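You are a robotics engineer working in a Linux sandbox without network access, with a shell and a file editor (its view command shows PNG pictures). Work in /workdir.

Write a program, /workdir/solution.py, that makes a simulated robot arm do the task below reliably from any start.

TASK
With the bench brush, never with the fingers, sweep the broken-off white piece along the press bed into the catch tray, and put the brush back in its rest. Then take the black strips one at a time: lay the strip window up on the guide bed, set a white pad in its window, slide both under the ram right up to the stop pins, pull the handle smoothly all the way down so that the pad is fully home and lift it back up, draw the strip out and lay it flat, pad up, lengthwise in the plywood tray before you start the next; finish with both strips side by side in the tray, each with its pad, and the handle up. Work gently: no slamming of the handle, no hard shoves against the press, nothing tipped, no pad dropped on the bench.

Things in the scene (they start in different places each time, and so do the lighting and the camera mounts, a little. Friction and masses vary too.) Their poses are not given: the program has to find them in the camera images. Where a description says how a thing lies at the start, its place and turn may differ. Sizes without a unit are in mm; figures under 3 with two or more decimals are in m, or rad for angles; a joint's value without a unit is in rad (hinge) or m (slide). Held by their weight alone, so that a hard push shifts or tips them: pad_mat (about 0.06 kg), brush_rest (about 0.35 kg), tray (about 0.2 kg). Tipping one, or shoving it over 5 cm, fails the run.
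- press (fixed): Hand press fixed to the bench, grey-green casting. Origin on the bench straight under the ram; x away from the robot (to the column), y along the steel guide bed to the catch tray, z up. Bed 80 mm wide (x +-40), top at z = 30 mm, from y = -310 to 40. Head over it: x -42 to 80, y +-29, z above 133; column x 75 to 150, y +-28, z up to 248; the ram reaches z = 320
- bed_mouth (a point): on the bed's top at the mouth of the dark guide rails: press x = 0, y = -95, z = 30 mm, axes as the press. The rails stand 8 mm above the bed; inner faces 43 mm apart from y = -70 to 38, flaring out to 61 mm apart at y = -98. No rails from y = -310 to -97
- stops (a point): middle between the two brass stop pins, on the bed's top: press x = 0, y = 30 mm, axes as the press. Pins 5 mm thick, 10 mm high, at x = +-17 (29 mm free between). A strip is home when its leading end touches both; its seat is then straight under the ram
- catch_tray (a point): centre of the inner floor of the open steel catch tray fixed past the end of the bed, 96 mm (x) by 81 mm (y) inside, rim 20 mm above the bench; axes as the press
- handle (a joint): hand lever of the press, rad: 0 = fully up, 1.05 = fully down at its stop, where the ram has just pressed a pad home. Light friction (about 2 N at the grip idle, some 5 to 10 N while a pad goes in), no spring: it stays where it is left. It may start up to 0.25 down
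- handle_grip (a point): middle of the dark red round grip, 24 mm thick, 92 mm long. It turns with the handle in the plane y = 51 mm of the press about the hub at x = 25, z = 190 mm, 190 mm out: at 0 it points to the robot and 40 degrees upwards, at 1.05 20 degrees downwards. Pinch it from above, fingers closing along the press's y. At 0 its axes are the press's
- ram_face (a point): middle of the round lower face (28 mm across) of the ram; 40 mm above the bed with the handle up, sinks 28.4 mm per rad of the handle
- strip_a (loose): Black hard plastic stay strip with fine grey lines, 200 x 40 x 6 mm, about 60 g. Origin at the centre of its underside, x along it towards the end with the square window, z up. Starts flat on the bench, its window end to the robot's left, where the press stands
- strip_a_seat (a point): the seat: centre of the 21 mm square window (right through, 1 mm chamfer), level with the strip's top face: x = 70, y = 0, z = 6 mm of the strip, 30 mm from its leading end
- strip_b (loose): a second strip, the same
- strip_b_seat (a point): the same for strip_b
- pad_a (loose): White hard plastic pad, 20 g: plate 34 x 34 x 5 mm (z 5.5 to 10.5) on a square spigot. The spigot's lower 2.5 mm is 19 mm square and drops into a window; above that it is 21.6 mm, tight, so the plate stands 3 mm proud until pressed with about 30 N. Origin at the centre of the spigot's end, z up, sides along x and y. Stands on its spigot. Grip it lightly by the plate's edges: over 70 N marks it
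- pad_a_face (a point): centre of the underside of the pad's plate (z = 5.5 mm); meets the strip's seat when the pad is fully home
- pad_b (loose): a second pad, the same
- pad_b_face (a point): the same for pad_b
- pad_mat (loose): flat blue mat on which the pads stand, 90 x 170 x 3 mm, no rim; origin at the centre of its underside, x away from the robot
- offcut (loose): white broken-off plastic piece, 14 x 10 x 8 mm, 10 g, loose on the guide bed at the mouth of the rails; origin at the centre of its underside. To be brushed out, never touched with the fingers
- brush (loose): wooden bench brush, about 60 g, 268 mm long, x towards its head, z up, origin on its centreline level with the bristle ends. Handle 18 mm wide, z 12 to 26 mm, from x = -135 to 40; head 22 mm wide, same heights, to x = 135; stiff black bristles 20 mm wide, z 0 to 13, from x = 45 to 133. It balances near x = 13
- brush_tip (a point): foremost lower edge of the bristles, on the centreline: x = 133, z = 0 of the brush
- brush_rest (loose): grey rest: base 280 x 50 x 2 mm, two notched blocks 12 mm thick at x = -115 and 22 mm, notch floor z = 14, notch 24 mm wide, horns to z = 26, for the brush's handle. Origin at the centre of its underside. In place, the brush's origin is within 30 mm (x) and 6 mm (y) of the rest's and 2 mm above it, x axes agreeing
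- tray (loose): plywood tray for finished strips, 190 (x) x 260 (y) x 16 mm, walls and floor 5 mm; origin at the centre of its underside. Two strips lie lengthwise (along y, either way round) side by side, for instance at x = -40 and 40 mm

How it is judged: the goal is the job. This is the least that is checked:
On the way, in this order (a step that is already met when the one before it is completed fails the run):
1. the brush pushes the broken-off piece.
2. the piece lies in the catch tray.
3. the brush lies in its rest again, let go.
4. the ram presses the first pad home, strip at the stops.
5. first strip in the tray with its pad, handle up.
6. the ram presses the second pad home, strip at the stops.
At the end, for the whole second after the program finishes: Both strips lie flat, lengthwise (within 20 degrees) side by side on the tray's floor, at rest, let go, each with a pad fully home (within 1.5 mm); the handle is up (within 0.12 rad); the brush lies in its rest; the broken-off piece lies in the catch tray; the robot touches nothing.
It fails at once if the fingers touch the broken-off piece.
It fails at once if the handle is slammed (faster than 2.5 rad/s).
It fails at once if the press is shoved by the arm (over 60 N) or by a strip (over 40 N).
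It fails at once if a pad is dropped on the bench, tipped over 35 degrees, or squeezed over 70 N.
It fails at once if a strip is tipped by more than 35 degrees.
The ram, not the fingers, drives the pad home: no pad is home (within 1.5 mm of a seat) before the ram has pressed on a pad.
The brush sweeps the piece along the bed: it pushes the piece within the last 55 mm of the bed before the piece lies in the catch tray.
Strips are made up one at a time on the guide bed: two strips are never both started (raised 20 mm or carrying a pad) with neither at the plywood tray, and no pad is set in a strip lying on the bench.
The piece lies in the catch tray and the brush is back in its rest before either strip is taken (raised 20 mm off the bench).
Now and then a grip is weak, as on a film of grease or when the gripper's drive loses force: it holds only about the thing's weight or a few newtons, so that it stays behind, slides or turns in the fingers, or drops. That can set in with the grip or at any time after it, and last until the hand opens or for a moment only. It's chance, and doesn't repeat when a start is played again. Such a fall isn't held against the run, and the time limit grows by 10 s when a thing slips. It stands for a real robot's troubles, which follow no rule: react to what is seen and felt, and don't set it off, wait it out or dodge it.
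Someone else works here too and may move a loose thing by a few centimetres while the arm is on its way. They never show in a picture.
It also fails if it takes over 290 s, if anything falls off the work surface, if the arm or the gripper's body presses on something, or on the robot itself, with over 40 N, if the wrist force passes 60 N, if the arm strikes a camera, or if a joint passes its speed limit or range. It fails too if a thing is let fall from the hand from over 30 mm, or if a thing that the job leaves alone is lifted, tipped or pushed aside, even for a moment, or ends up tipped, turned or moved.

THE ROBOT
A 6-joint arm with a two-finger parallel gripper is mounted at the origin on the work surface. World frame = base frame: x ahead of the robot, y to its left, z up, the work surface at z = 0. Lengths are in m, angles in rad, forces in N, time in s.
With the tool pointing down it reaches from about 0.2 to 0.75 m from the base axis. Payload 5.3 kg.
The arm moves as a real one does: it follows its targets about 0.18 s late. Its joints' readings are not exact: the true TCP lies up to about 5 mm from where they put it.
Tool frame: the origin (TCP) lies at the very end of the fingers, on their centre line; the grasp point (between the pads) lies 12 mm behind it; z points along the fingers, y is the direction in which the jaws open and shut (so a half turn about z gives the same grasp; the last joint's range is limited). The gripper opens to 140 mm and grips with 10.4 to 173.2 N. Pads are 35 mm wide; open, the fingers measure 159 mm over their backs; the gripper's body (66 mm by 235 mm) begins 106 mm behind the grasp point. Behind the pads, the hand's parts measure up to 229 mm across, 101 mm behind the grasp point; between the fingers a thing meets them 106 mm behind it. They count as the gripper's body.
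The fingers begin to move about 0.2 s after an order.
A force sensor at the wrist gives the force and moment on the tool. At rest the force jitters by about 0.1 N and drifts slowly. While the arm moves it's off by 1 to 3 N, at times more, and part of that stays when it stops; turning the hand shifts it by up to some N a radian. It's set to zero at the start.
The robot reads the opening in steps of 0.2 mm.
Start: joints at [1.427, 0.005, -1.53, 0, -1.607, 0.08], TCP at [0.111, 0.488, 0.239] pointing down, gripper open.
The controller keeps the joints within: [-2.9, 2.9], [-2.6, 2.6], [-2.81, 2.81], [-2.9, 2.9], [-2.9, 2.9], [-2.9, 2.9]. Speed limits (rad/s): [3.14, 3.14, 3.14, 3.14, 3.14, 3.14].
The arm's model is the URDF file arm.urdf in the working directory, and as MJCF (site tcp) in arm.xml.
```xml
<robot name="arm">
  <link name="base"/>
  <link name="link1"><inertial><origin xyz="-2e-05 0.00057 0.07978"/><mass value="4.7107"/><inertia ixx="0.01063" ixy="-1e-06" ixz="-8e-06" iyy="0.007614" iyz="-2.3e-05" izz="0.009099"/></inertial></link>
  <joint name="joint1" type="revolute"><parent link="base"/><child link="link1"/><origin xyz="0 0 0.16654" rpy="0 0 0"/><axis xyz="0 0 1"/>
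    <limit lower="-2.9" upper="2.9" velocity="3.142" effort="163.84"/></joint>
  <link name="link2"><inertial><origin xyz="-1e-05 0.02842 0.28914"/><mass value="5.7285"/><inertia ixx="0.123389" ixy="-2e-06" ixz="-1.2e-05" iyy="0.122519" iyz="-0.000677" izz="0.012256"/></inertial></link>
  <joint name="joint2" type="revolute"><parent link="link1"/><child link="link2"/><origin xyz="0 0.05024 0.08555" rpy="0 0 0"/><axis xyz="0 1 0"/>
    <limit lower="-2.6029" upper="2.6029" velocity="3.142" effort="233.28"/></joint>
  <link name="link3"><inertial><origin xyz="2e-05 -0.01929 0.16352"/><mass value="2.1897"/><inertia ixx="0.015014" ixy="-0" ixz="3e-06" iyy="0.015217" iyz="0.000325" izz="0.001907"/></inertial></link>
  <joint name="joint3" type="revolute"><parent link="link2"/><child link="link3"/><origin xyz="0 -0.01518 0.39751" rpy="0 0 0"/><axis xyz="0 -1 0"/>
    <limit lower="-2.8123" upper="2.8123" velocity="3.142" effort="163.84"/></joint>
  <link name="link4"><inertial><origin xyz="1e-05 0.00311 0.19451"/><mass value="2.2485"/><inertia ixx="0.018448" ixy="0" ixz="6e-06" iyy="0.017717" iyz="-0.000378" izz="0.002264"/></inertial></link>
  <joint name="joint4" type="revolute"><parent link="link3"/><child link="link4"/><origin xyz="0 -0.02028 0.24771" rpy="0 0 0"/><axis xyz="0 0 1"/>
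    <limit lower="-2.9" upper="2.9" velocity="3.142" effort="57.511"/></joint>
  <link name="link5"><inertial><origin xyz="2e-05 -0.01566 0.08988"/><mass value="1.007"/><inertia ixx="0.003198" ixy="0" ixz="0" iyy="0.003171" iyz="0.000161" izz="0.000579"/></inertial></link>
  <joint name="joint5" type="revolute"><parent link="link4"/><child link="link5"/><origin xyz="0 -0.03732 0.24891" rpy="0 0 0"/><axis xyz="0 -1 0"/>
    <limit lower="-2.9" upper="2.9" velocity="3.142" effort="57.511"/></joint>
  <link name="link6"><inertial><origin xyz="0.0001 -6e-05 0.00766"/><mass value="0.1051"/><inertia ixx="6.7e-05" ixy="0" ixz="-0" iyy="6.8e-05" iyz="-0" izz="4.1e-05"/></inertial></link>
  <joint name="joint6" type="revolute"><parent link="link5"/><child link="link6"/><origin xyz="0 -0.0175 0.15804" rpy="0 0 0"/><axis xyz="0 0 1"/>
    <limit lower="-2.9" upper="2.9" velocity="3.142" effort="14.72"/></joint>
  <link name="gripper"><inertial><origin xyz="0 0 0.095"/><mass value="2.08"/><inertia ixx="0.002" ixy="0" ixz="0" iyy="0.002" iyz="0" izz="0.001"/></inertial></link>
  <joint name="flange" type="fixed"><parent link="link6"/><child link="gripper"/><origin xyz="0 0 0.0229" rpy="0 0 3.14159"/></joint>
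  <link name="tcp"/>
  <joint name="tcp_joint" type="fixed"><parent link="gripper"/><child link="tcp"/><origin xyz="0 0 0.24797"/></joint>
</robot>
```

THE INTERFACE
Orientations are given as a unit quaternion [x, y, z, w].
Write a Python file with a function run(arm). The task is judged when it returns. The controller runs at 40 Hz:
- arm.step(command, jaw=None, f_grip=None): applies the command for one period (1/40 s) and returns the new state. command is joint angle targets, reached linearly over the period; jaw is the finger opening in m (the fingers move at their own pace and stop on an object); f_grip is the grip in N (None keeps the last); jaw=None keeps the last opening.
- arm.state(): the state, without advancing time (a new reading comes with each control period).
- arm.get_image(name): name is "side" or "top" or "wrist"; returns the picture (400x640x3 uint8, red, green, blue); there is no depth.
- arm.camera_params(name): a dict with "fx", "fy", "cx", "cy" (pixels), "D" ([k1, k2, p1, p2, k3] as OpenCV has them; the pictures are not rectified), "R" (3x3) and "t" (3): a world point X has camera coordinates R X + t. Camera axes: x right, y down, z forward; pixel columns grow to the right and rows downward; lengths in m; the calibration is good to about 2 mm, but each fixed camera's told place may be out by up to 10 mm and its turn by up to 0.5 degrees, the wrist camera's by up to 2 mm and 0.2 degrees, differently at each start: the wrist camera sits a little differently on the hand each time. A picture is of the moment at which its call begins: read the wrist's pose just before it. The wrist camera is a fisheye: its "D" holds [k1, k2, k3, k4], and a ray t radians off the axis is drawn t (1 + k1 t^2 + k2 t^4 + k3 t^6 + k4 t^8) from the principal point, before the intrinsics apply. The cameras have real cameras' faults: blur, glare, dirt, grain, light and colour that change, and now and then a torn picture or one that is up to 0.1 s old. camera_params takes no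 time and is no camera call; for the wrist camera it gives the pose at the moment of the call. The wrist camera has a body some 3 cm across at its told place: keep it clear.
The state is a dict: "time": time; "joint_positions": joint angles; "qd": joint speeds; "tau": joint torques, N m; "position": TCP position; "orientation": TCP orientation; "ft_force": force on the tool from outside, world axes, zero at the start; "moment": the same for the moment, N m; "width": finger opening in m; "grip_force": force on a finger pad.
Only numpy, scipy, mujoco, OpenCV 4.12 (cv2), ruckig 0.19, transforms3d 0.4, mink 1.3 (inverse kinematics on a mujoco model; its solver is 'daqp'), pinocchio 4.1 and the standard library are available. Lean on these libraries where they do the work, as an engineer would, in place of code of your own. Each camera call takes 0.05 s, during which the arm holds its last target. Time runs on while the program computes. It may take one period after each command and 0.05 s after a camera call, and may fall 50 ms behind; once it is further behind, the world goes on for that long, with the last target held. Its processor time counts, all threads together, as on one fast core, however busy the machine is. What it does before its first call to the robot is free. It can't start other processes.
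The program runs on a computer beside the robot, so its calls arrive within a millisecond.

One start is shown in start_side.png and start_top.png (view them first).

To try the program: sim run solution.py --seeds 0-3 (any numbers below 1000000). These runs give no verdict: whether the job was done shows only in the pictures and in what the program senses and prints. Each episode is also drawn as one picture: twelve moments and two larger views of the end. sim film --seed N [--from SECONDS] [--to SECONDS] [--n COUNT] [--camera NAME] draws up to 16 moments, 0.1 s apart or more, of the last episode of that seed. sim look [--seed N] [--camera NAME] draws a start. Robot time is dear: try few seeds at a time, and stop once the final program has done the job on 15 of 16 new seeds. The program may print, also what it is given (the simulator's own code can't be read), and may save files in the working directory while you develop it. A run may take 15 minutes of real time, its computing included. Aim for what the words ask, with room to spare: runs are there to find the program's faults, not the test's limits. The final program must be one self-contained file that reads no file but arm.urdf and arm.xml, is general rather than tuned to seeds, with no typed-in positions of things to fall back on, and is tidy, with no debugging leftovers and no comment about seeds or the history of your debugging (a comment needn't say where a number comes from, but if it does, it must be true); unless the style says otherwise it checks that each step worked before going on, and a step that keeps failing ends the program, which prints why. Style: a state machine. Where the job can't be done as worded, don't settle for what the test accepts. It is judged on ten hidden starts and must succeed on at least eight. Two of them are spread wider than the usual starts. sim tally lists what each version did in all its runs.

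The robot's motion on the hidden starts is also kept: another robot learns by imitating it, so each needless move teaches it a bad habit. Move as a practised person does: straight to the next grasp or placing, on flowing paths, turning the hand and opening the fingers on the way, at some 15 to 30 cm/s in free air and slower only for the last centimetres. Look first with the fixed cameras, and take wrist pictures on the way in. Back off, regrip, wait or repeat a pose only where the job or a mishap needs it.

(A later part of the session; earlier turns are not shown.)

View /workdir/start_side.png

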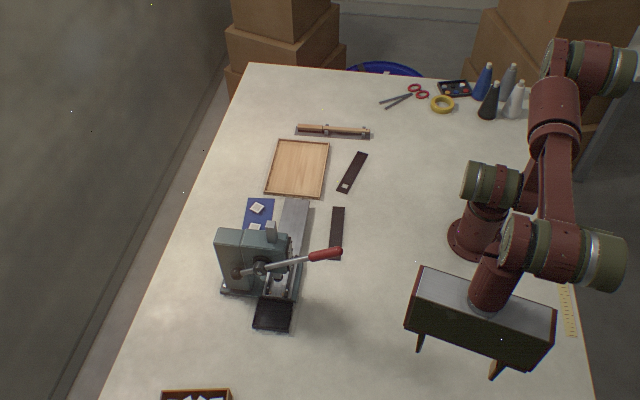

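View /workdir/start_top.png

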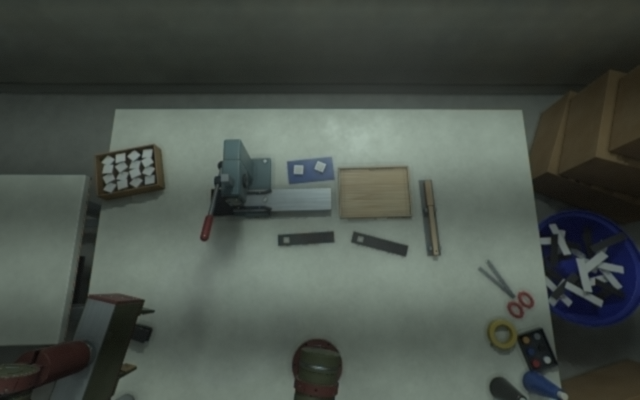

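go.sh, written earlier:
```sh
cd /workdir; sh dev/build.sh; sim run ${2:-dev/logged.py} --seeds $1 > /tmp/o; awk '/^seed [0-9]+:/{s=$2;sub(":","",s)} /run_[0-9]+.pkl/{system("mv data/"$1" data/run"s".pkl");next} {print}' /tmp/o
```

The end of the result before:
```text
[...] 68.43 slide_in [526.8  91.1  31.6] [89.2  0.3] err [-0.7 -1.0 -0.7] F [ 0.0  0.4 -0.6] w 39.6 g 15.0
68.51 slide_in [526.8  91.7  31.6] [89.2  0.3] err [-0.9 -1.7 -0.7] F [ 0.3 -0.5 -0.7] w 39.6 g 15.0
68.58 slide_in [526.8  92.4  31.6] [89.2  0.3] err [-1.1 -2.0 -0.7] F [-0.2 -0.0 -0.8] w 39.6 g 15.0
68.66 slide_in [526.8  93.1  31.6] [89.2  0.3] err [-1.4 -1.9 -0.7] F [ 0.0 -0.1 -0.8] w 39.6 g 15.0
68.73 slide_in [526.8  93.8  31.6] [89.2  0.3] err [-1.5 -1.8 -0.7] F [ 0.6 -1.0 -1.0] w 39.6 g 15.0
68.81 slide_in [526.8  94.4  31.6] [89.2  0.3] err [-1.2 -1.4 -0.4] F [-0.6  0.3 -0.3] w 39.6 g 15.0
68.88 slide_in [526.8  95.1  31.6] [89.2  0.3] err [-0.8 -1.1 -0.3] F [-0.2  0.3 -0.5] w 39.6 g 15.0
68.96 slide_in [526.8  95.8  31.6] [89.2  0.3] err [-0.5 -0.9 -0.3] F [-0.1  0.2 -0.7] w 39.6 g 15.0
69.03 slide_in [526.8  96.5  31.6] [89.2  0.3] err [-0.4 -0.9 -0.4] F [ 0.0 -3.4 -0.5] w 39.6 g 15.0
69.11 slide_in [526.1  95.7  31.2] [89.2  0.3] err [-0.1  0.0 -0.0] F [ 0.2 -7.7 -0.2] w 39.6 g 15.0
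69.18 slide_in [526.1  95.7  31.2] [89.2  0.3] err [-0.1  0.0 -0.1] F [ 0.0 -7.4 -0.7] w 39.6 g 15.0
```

```bash
cd /workdir && cat > /tmp/e.py <<'EOF'
import sys;sys.path.insert(0,'/workdir/dev');from ed import edit
edit('p3_job.py','((0, 0), (-1.6, 0), (1.6, 0), (0, 1.6), (0, -1.6))','((-0.6, 0), (-2.2, 0), (1.0, 0), (-0.6, 1.6), (-0.6, -1.6))')
edit('p4_log.py',"np.array(st['moment'])))","np.array(st['moment']),CUR.get('cmd'),np.array(st['tau']),np.array(st['qd']),s.joints.q))",
"def inject(s): pass","wrapm(Robot,'led_target',lambda s,r,*a: CUR.update(cmd=r))\ndef inject(s): pass")
EOF
python /tmp/e.py; sh dev/go.sh 9-10; python dev/sum.py 9 10; cat arm.xml | head -60
```

```text
seed 9: ran (87.72 s, 0.44 s of it while the program computed)
  peaks (forces smoothed over 0.04 s; joint_speed as a share of its limit): {'wrist_N': 24.8, 'joint_speed': 0.49}; upsets: ['strip_a was moved 22 mm at 3.2 s']
  printed:
    57.7 set_pad: the pad does not go into the window; trying again.
    63.1 set_pad: the pad does not go into the window; trying again.
    86.2 Done: the bed is swept and both strips lie in the tray with their pads pressed home.
seed 10: ran (94.97 s, 0.6 s of it while the program computed)
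  peaks (forces smoothed over 0.04 s; joint_speed as a share of its limit): {'wrist_N': 22.31, 'joint_speed': 0.48}
  printed:
    54.9 set_pad: the pad does not go into the window; trying again.
    56.6 find_strip_again: the wrist camera gives no steady sight of the place; trying again.
    57.4 find_strip_again: the wrist camera gives no steady sight of the place; trying again.
    57.5 recover: it slipped from the fingers; trying again.
    65.9 set_pad: the pad does not go into the window; trying again.
    67.8 find_strip_again: the wrist camera gives no steady sight of the place; trying again.
    93.4 Done: the bed is swept and both strips lie in the tray with their pads pressed home.
seed 9 drawn, picture: /workdir/pics/film_41_9.png
seed 10 drawn, picture: /workdir/pics/film_41_10.png
2 run
--9: 86s views 59 fix 0.5 -1.3 -0.1 floor -1.84 -1.76 | high 0.03 0.05 -0.57 -0.03 0.03 -0.97 5.26 5.44 5.33 5.50 5.47 5.26 5.30 5.32 5.28 5.51 5.22 5.43 2.97 -0.03
    home 0.1 -69.9 30.8 0.1 -70.2 30.9 | handle 0.119 0.011 0.009 0.007 | swing True 0.994 dy 0.1 False -0.008 dy 0.1 True 0.997 dy 0.1 False -0.002 dy 0.1
    piece None None spots 0.63 NONE  pressfail 
    F return_brush 14 take_strip 16 set_pad 19 take_handle 24 pull_handle 21 lift_handle 28 stow 24
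    weak ['54.0:set_pad:8']
--10: 93s views 88 fix -0.8 0.9 -1.3 floor -1.81 -1.82 | high -0.08 0.02 -0.55 -0.03 -0.02 -0.79 4.19 6.71 6.56 2.36 2.40 2.37 2.33 2.39 -0.14 -0.04
    home -0.0 -70.1 30.8 -0.1 -69.8 30.9 | handle 0.150 -0.003 -0.004 -0.002 | swing True 0.991 dy 0.5 False -0.005 dy 0.5 True 1.003 dy 0.5 False 0.007 dy 0.5
    piece [  0. -86.] [ -0. -86.] spots 0.29 NONE TRAY REST STRIP STRIP STRIP TRAY REST pressfail 
    F return_brush 10 take_strip 12 lay_strip 9 set_pad 16 take_handle 27 pull_handle 18 lift_handle 24 stow 8 find_strip_again 9 recover 12
    weak ['52.8:set_pad:8']
<mujoco model="arm">
  <compiler angle="radian" eulerseq="XYZ"/>
  <worldbody>
    <body name="link1" pos="0 0 0.16654" euler="0 0 0">
      <joint name="joint1" axis="0 0 1" range="-2.9 2.9" armature="1.57"/>
      <inertial pos="-2e-05 0.00057 0.07978" mass="4.7107" fullinertia="0.01063 0.007614 0.009099 -1e-06 -8e-06 -2.3e-05"/>
      <body name="link2" pos="0 0.05024 0.08555" euler="0 0 0">
        <joint name="joint2" axis="0 1 0" range="-2.6029 2.6029" armature="2.55"/>
        <inertial pos="-1e-05 0.02842 0.28914" mass="5.7285" fullinertia="0.123389 0.122519 0.012256 -2e-06 -1.2e-05 -0.000677"/>
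        <body name="link3" pos="0 -0.01518 0.39751" euler="0 0 0">
          <joint name="joint3" axis="0 -1 0" range="-2.8123 2.8123" armature="1.23"/>
          <inertial pos="2e-05 -0.01929 0.16352" mass="2.1897" fullinertia="0.015014 0.015217 0.001907 -0 3e-06 0.000325"/>
          <body name="link4" pos="0 -0.02028 0.24771" euler="0 0 0">
            <joint name="joint4" axis="0 0 1" range="-2.9 2.9" armature="0.925"/>
            <inertial pos="1e-05 0.00311 0.19451" mass="2.2485" fullinertia="0.018448 0.017717 0.002264 0 6e-06 -0.000378"/>
            <body name="link5" pos="0 -0.03732 0.24891" euler="0 0 0">
              <joint name="joint5" axis="0 -1 0" range="-2.9 2.9" armature="0.309"/>
              <inertial pos="2e-05 -0.01566 0.08988" mass="1.007" fullinertia="0.003198 0.003171 0.000579 0 0 0.000161"/>
              <body name="link6" pos="0 -0.0175 0.15804" euler="0 0 0">
                <joint name="joint6" axis="0 0 1" range="-2.9 2.9" armature="0.0973"/>
                <inertial pos="0.0001 -6e-05 0.00766" mass="0.1051" fullinertia="6.7e-05 6.8e-05 4.1e-05 0 -0 -0"/>
                <body name="gripper" pos="0 0 0.0229" euler="0 0 3.14159">
                  <inertial pos="0 0 0.095" mass="2.08" diaginertia="0.002 0.002 0.001"/>
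                  <site name="tcp" pos="0 0 0.24797"/>
                </body>
              </body>
            </body>
          </body>
        </body>
      </body>
    </body>
  </worldbody>
</mujoco>
```

```bash
cd /workdir && python dev/log.py 9 | awk '$1>48 && $1<69' | cut -c1-170; python dev/log.py 10 | awk '$1>47 && $1<73' | cut -c1-170 | grep -v view; python dev/mv.py 9:54.3 9:58.5 9:59.5 9:68.5 10:52.2 10:53.2 10:55.8 10:56.3 10:59.5 10:62.0 10:66.8 10:69.5
```

View /workdir/pics/a.png

```text
 48.13     held (1.2 0.0 -1.8 y0.00 p-0.04) w 39.4
 48.13 == lay_strip
 49.18   view 39 ()
 49.18     grip True (0.6 0.0 -1.8 y0.00 p-0.04) [('(-0.5 0.4 -0.0 y-0.00 p0.02)', '0.88')]
 50.18     feel True (530.5 42.5 29.1 y91.27 p-0.04) err [-0.1  0.6]
 50.18     high -0.97
 50.43   view 40 ()
 50.43     find STRIP ('(530.5 43.1 28.2 y91.94 p-0.00)', 's0.98 v0.67 sc0.16')
 50.43 == take_pad
 51.61   view 41 ()
 51.61     find MAT ('(655.4 51.3 -1.8 y-4.72 p-0.00)', 's0.97 v0.89 sc0.52')
 51.61     find PAD ('(656.5 15.4 1.2 y16.78 p-0.00)', 's1.00 v1.00 sc0.65')
 51.68   view 42 ()
 51.68     find MAT ('(655.2 51.4 -1.8 y-4.75 p-0.00)', 's1.00 v0.86 sc0.51')
 51.68     find PAD ('(656.5 15.4 1.2 y16.78 p-0.00)', 's1.00 v1.00 sc0.64')
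 52.61     held (0.0 0.0 -4.7 y0.00 p-0.01) w 33.7
 52.61 == set_pad
 53.96   view 43 ()
 53.96     grip True (0.3 0.0 -4.7 y0.00 p-0.01) [('(0.2 -0.0 0.0 y0.00 p-0.01)', '0.91')]
 53.96     nose True (529.0 113.1 28.2 y91.27 p-0.00) (-0.9 1.5 0.0 y-0.03 p-0.00) 1.00
 54.26     feel True (529.3 113.2 41.7 y91.19 p-0.04) err [0.4 1. ]
 54.26     high 5.26
 55.06     feel True (529.7 109.4 41.9 y91.35 p0.14) err [ 0.7 -1.1]
 55.06     high 5.44
 55.83     feel True (529.0 115.0 41.8 y91.21 p-0.13) err [0.1 1.2]
 55.83     high 5.33
 56.71     feel True (527.9 111.6 42.0 y91.31 p0.05) err [ 0.5 -0.5]
 56.71     high 5.50
 57.43     feel True (531.5 112.4 41.9 y91.25 p-0.01) err [0.9 0.2]
 57.43     high 5.47
 57.71 ** set_pad: the pad does not go into the window; trying again.
 57.71 == find_strip_again
 58.78   view 44 ()
 58.78     grip True (1.4 0.0 -4.7 y0.00 p-0.01) [('(1.1 0.0 0.0 y-0.00 p-0.01)', '1.00')]
 58.78     find STRIP ('(530.8 43.7 28.2 y91.80 p-0.00)', 's1.00 v0.62 sc0.30')
 58.86   view 45 ()
 58.86     grip True (1.4 0.0 -4.7 y0.00 p-0.01) [('(0.0 0.0 0.0 y-0.00 p-0.01)', '1.00')]
 58.86     find STRIP ('(530.8 44.0 28.2 y91.78 p-0.00)', 's1.00 v0.63 sc0.28')
 58.86 == set_pad
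 59.58   view 46 ()
 59.58     grip True (1.4 0.0 -4.7 y0.00 p-0.01) [('(-0.0 0.0 -0.0 y0.00 p-0.01)', '1.00')]
 59.91     feel True (530.6 112.7 41.7 y91.82 p-0.00) err [1.9 0.7]
 59.91     high 5.26
 60.56     feel True (528.7 110.6 41.8 y91.73 p-0.05) err [-0.1  0.3]
 60.56     high 5.30
 61.31     feel True (529.8 113.4 41.8 y91.80 p0.08) err [ 1.1 -0.1]
 61.31     high 5.32
 62.13     feel True (527.2 112.0 41.8 y91.78 p-0.05) err [0.1 0.2]
 62.13     high 5.28
 62.86     feel True (531.5 111.6 42.0 y91.78 p0.06) err [ 1.2 -0.4]
 62.86     high 5.51
 63.13 ** set_pad: the pad does not go into the window; trying again.
 63.13 == find_strip_again
 64.21   view 47 ()
 64.21     grip True (1.5 0.0 -4.7 y0.00 p-0.01) [('(0.1 0.0 0.0 y-0.00 p-0.01)', '1.00')]
 64.21     find STRIP ('(530.9 43.6 28.2 y91.66 p-0.00)', 's1.00 v0.63 sc0.28')
 64.21 == set_pad
 64.93   view 48 ()
 64.93     grip True (1.5 0.0 -4.7 y0.00 p-0.01) [('(-0.1 0.0 -0.0 y-0.00 p-0.01)', '1.00')]
 65.26     feel True (530.6 113.2 41.7 y91.67 p-0.12) err [1.7 1.7]
 65.26     high 5.22
 65.91     feel True (529.1 109.6 41.9 y91.66 p0.04) err [ 0.2 -0.3]
 65.91     high 5.43
 66.98     feel True (528.8 113.6 39.4 y91.64 p-0.02) err [-0.   0.5]
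 66.98     high 2.97
 67.23   view 49 ()
 67.23     press True (525.6 257.5 -1.8 y1.32 p-0.00) ['SCR 1.00', 'PRE 0.93'] sc 0.36
 67.23 == take_strip
 68.11   view 50 ()
 68.11     find PADDED_STRIP ('(531.5 43.8 28.2 y91.59 p-0.00)', 's1.00 v1.00 sc0.56')
 68.56     feel False (532.7 -32.0 29.0 y91.48 p0.02) err [-0.9 -0.8]
 68.93     held (75.2 0.0 0.0 y0.00 p-0.03) w 39.9
 68.93 == slide_in
 47.11     held (13.9 0.0 -1.7 y0.00 p0.18) w 39.4
 47.11 == lay_strip
 48.16     grip True (13.4 0.0 -1.7 y0.00 p0.18) [('(-0.5 0.1 0.0 y-0.00 p-0.48)', '0.89')]
 49.13     feel True (565.1 63.3 29.1 y87.81 p-0.18) err [-0.2  0.1]
 49.13     high -0.79
 49.38     find STRIP ('(565.5 77.3 28.2 y87.93 p-0.00)', 's0.82 v0.72 sc0.16')
 49.38 == take_pad
 50.56     find MAT ('(691.6 75.5 -1.8 y-4.11 p-0.00)', 's0.84 v0.86 sc0.56')
 50.56     find PAD ('(694.6 28.6 1.2 y-13.74 p-0.00)', 's1.00 v1.00 sc0.69')
 50.63     find MAT ('(692.2 75.4 -1.8 y-3.94 p-0.00)', 's1.00 v0.86 sc0.55')
 50.63     find PAD ('(694.6 28.6 1.2 y-13.55 p-0.00)', 's1.00 v1.00 sc0.69')
 50.91     find MAT ('(692.4 75.8 -1.8 y-3.51 p-0.00)', 's1.00 v0.82 sc0.55')
 50.91     find PAD ('(694.7 28.7 1.2 y-13.09 p-0.00)', 's1.00 v1.00 sc0.65')
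 51.83     held (0.1 0.0 -4.4 y0.00 p0.03) w 33.7
 51.83 == set_pad
 53.23     grip True (1.3 0.0 -4.4 y0.00 p0.03) [('(1.2 0.0 -0.0 y-0.00 p0.03)', '0.75')]
 53.23     nose True (568.3 147.2 28.2 y87.81 p-0.00) (-0.1 0.8 0.0 y-0.00 p-0.00) 0.91
 53.61     feel True (568.7 145.6 40.2 y87.82 p-0.07) err [0.4 0.3]
 53.61     high 4.19
 54.23     feel True (568.8 144.4 42.7 y87.76 p-0.15) err [0.6 0.6]
 54.23     high 6.71
 54.93     feel True (568.8 144.9 42.6 y87.81 p0.03) err [ 0.5 -0.4]
 54.93     high 6.56
 54.93 ** set_pad: the pad does not go into the window; trying again.
 54.93 == find_strip_again
 56.01     grip True (1.4 0.0 -4.4 y0.00 p0.03) [('(0.1 0.0 -0.0 y0.00 p0.03)', '0.75')]
 56.01     find STRIP ('(565.8 76.1 28.2 y87.66 p-0.00)', 's0.82 v0.61 sc0.25')
 56.08     grip True (1.4 0.0 -4.4 y0.00 p0.03) [('(-0.1 0.0 0.0 y-0.00 p0.03)', '0.55')]
 56.08     find STRIP ('(568.1 76.5 28.2 y86.59 p-0.00)', 's0.62 v0.62 sc0.25')
 56.16     grip True (1.4 0.0 -4.4 y0.00 p0.03) [('(-0.0 0.0 0.0 y0.00 p0.03)', '0.55')]
 56.16     find STRIP ('(565.8 76.7 28.2 y87.60 p-0.00)', 's0.91 v0.62 sc0.24')
 56.23     grip True (1.4 0.0 -4.4 y0.00 p0.03) [('(-0.0 0.0 0.0 y0.00 p0.03)', '0.60')]
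 56.23     find STRIP ('(569.3 76.5 28.2 y87.53 p-0.00)', 's0.68 v0.62 sc0.24')
 56.31     grip True (1.4 0.0 -4.4 y0.00 p0.03) [('(-0.1 0.0 0.0 y-0.00 p0.03)', '0.55')]
 56.31     find STRIP ('(565.8 76.7 28.2 y87.61 p-0.00)', 's0.92 v0.62 sc0.24')
 56.38     grip True (1.4 0.0 -4.4 y0.00 p0.03) [('(-0.1 0.0 0.0 y-0.00 p0.03)', '0.55')]
 56.38     find STRIP ('(567.9 76.7 28.2 y86.56 p-0.00)', 's0.62 v0.62 sc0.23')
 56.46     grip True (1.4 0.0 -4.4 y0.00 p0.03) [('(-0.1 0.0 0.0 y-0.00 p0.03)', '0.55')]
 56.46     find STRIP ('(565.8 76.7 28.2 y87.62 p-0.00)', 's0.92 v0.62 sc0.25')
 56.53     grip True (1.4 0.0 -4.4 y0.00 p0.03) [('(-0.1 0.0 0.0 y-0.00 p0.03)', '0.55')]
 56.53     find STRIP ('(567.9 76.7 28.2 y86.54 p-0.00)', 's0.62 v0.62 sc0.23')
 56.61     grip True (1.4 0.0 -4.4 y0.00 p0.03) [('(-0.1 0.0 0.0 y0.00 p0.03)', '0.55')]
 56.61     find STRIP ('(565.8 76.7 28.2 y87.62 p-0.00)', 's0.92 v0.62 sc0.25')
 56.61 ** find_strip_again: the wrist camera gives no steady sight of the place; trying again.
 56.61 == find_strip_again
 56.81     grip True (1.4 0.0 -4.4 y0.00 p0.03) [('(-0.1 0.0 0.0 y-0.00 p0.03)', '0.55')]
 56.81     find STRIP ('(568.5 76.5 28.2 y86.77 p-0.00)', 's0.66 v0.62 sc0.24')
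 56.88     grip True (1.4 0.0 -4.4 y0.00 p0.03) [('(-0.1 0.0 0.0 y0.00 p0.03)', '0.55')]
 56.88     find STRIP ('(565.9 76.7 28.2 y87.58 p-0.00)', 's0.88 v0.63 sc0.25')
 56.96     grip True (1.4 0.0 -4.4 y0.00 p0.03) [('(-0.1 0.0 0.0 y0.00 p0.03)', '0.55')]
 56.96     find STRIP ('(568.1 76.5 28.2 y86.51 p-0.00)', 's0.72 v0.62 sc0.23')
 57.03     grip True (1.4 0.0 -4.4 y0.00 p0.03) [('(-0.1 0.0 0.0 y-0.00 p0.03)', '0.55')]
 57.03     find STRIP ('(565.9 76.6 28.2 y87.61 p-0.00)', 's0.93 v0.62 sc0.25')
 57.11     grip True (1.4 0.0 -4.4 y0.00 p0.03) [('(-0.1 0.0 0.0 y0.00 p0.03)', '0.55')]
 57.11     find STRIP ('(569.1 76.5 28.2 y87.21 p-0.00)', 's0.69 v0.62 sc0.23')
 57.18     grip True (1.4 0.0 -4.4 y0.00 p0.03) [('(-0.1 0.0 0.0 y0.00 p0.03)', '0.55')]
 57.18     find STRIP ('(565.9 76.6 28.2 y87.63 p-0.00)', 's0.91 v0.62 sc0.24')
 57.26     grip True (1.4 0.0 -4.4 y0.00 p0.03) [('(-0.1 0.0 0.0 y-0.00 p0.03)', '0.55')]
 57.26     find STRIP ('(569.1 76.5 28.2 y87.22 p-0.00)', 's0.69 v0.62 sc0.23')
 57.33     grip True (1.4 0.0 -4.4 y0.00 p0.03) [('(-0.1 0.0 0.0 y-0.00 p0.03)', '0.55')]
 57.33     find STRIP ('(565.9 76.6 28.2 y87.63 p-0.00)', 's0.91 v0.62 sc0.25')
 57.41     grip True (1.4 0.0 -4.4 y0.00 p0.03) [('(-0.0 0.0 0.0 y-0.00 p0.03)', '0.55')]
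 57.41     find STRIP ('(569.2 76.5 28.2 y87.33 p-0.00)', 's0.69 v0.62 sc0.24')
 57.41 ** find_strip_again: the wrist camera gives no steady sight of the place; trying again.
 57.41 == recover
 57.53 ** recover: it slipped from the fingers; trying again.
 57.53 == recover
 59.08     find TRAY NONE ['1.00/0.18', '1.00/0.18', '1.00/0.18', '1.00/0.18']
 59.08     find MAT ('(691.9 75.6 -1.8 y-3.76 p-0.00)', 's1.00 v1.00 sc0.70')
 59.08     find REST NONE ['0.00/0.00', '0.00/0.00', '0.00/0.00', '0.00/0.00']
 59.08     find PAD ('(569.7 55.8 34.2 y87.72 p-0.00)', 's1.00 v1.00 sc0.67')
 59.08     find PAD ('(569.7 55.8 34.2 y87.72 p-0.00)', 's1.00 v1.00 sc0.67')
 59.08     find PAD ('(569.7 55.8 34.2 y87.71 p-0.00)', 's1.00 v1.00 sc0.66')
 59.08 == take_pad
 59.76     find PAD ('(569.1 60.9 34.2 y87.67 p-0.00)', 's1.00 v1.00 sc0.58')
 59.83     find PAD ('(569.2 55.3 34.2 y87.58 p-0.00)', 's1.00 v1.00 sc0.51')
 59.91     find PAD ('(569.0 55.1 34.2 y87.30 p-0.00)', 's1.00 v1.00 sc0.53')
 60.61     held (0.4 0.0 -4.9 y0.00 p-0.01) w 33.7
 60.61 == set_pad
 61.33     grip True (0.3 0.0 -4.9 y0.00 p-0.01) [('(-0.1 0.0 -0.0 y-0.00 p-0.01)', '1.00')]
 61.78     feel True (572.2 145.3 39.0 y87.36 p0.02) err [-0.2 -0.3]
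 61.78     high 2.36
 62.73     feel True (572.3 143.6 39.0 y87.31 p0.01) err [-0.1 -0.3]
 62.73     high 2.40
 63.66     feel True (572.3 147.4 39.0 y87.32 p0.01) err [-0.2  0.3]
 63.66     high 2.37
 64.68     feel True (571.3 145.6 38.9 y87.35 p-0.01) err [ 0.5 -0. ]
 64.68     high 2.33
 65.66     feel True (574.1 145.4 39.0 y87.32 p-0.00) err [ 0.1 -0.1]
 65.66     high 2.39
 65.93 ** set_pad: the pad does not go into the window; trying again.
 65.93 == find_strip_again
 67.01     grip True (0.5 0.0 -4.9 y0.00 p-0.01) [('(0.2 0.0 0.0 y0.00 p-0.01)', '1.00')]
 67.01     find STRIP ('(565.8 76.1 28.2 y87.63 p-0.00)', 's0.89 v0.61 sc0.25')
 67.08     grip True (0.5 0.0 -4.9 y0.00 p-0.01) [('(0.0 0.0 0.0 y0.00 p-0.01)', '1.00')]
 67.08     find STRIP NONE ['0.50/0.63', '0.49/0.63', '0.43/0.73', '0.45/0.73']
 67.23     grip True (0.5 0.0 -4.9 y0.00 p-0.01) [('(-0.0 0.0 -0.0 y-0.00 p-0.01)', '1.00')]
 67.23     find STRIP ('(567.8 76.6 28.2 y86.42 p-0.00)', 's0.60 v0.64 sc0.26')
 67.31     grip True (0.5 0.0 -4.9 y0.00 p-0.01) [('(-0.0 0.0 -0.0 y-0.00 p-0.01)', '1.00')]
 67.31     find STRIP ('(565.9 76.7 28.2 y87.64 p-0.00)', 's0.83 v0.64 sc0.26')
 67.38     grip True (0.6 0.0 -4.9 y0.00 p-0.01) [('(0.1 0.0 0.0 y0.00 p-0.01)', '1.00')]
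 67.38     find STRIP NONE ['0.57/0.64', '0.57/0.64', '0.48/0.72', '0.46/0.74']
 67.53     grip True (0.5 0.0 -4.9 y0.00 p-0.01) [('(-0.1 0.0 -0.0 y0.00 p-0.01)', '1.00')]
 67.53     find STRIP NONE ['0.56/0.64', '0.56/0.64', '0.48/0.73', '0.46/0.73']
 67.68     grip True (0.5 0.0 -4.9 y0.00 p-0.01) [('(0.0 0.0 0.0 y-0.00 p-0.01)', '1.00')]
 67.68     find STRIP ('(569.0 76.6 28.2 y87.19 p-0.00)', 's0.68 v0.64 sc0.25')
 67.76     grip True (0.5 0.0 -4.9 y0.00 p-0.01) [('(-0.0 0.0 -0.0 y0.00 p-0.01)', '1.00')]
 67.76     find STRIP ('(565.8 76.8 28.2 y87.64 p-0.00)', 's0.83 v0.64 sc0.26')
 67.83     grip True (0.5 0.0 -4.9 y0.00 p-0.01) [('(0.0 0.0 0.0 y-0.00 p-0.01)', '1.00')]
 67.83     find STRIP ('(565.9 76.7 28.2 y87.65 p-0.00)', 's0.87 v0.64 sc0.26')
 67.83 ** find_strip_again: the wrist camera gives no steady sight of the place; trying again.
 67.83 == recover
 69.58     feel True (565.0 56.2 39.0 y87.67 p0.01) err [ 0. -0.]
 71.18     find TRAY NONE ['1.00/0.18', '1.00/0.18', '1.00/0.18', '1.00/0.18']
 71.18     find MAT ('(691.9 75.7 -1.8 y-3.81 p-0.00)', 's1.00 v1.00 sc0.69')
 71.18     find REST NONE ['0.00/0.00', '0.00/0.00', '0.00/0.00', '0.00/0.00']
 71.18     find PAD ('(565.4 57.4 34.2 y87.80 p-0.00)', 's1.00 v1.00 sc0.67')
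 71.18     find PAD ('(565.4 57.4 34.2 y87.79 p-0.00)', 's1.00 v1.00 sc0.67')
 71.18     find PAD ('(565.3 57.4 34.2 y87.85 p-0.00)', 's1.00 v1.00 sc0.63')
 71.18 == take_pad
 71.86     find PAD ('(564.8 56.8 34.2 y87.73 p-0.00)', 's1.00 v1.00 sc0.55')
 72.56     held (0.1 0.0 -4.7 y0.00 p-0.01) w 33.7
 72.56 == set_pad
```

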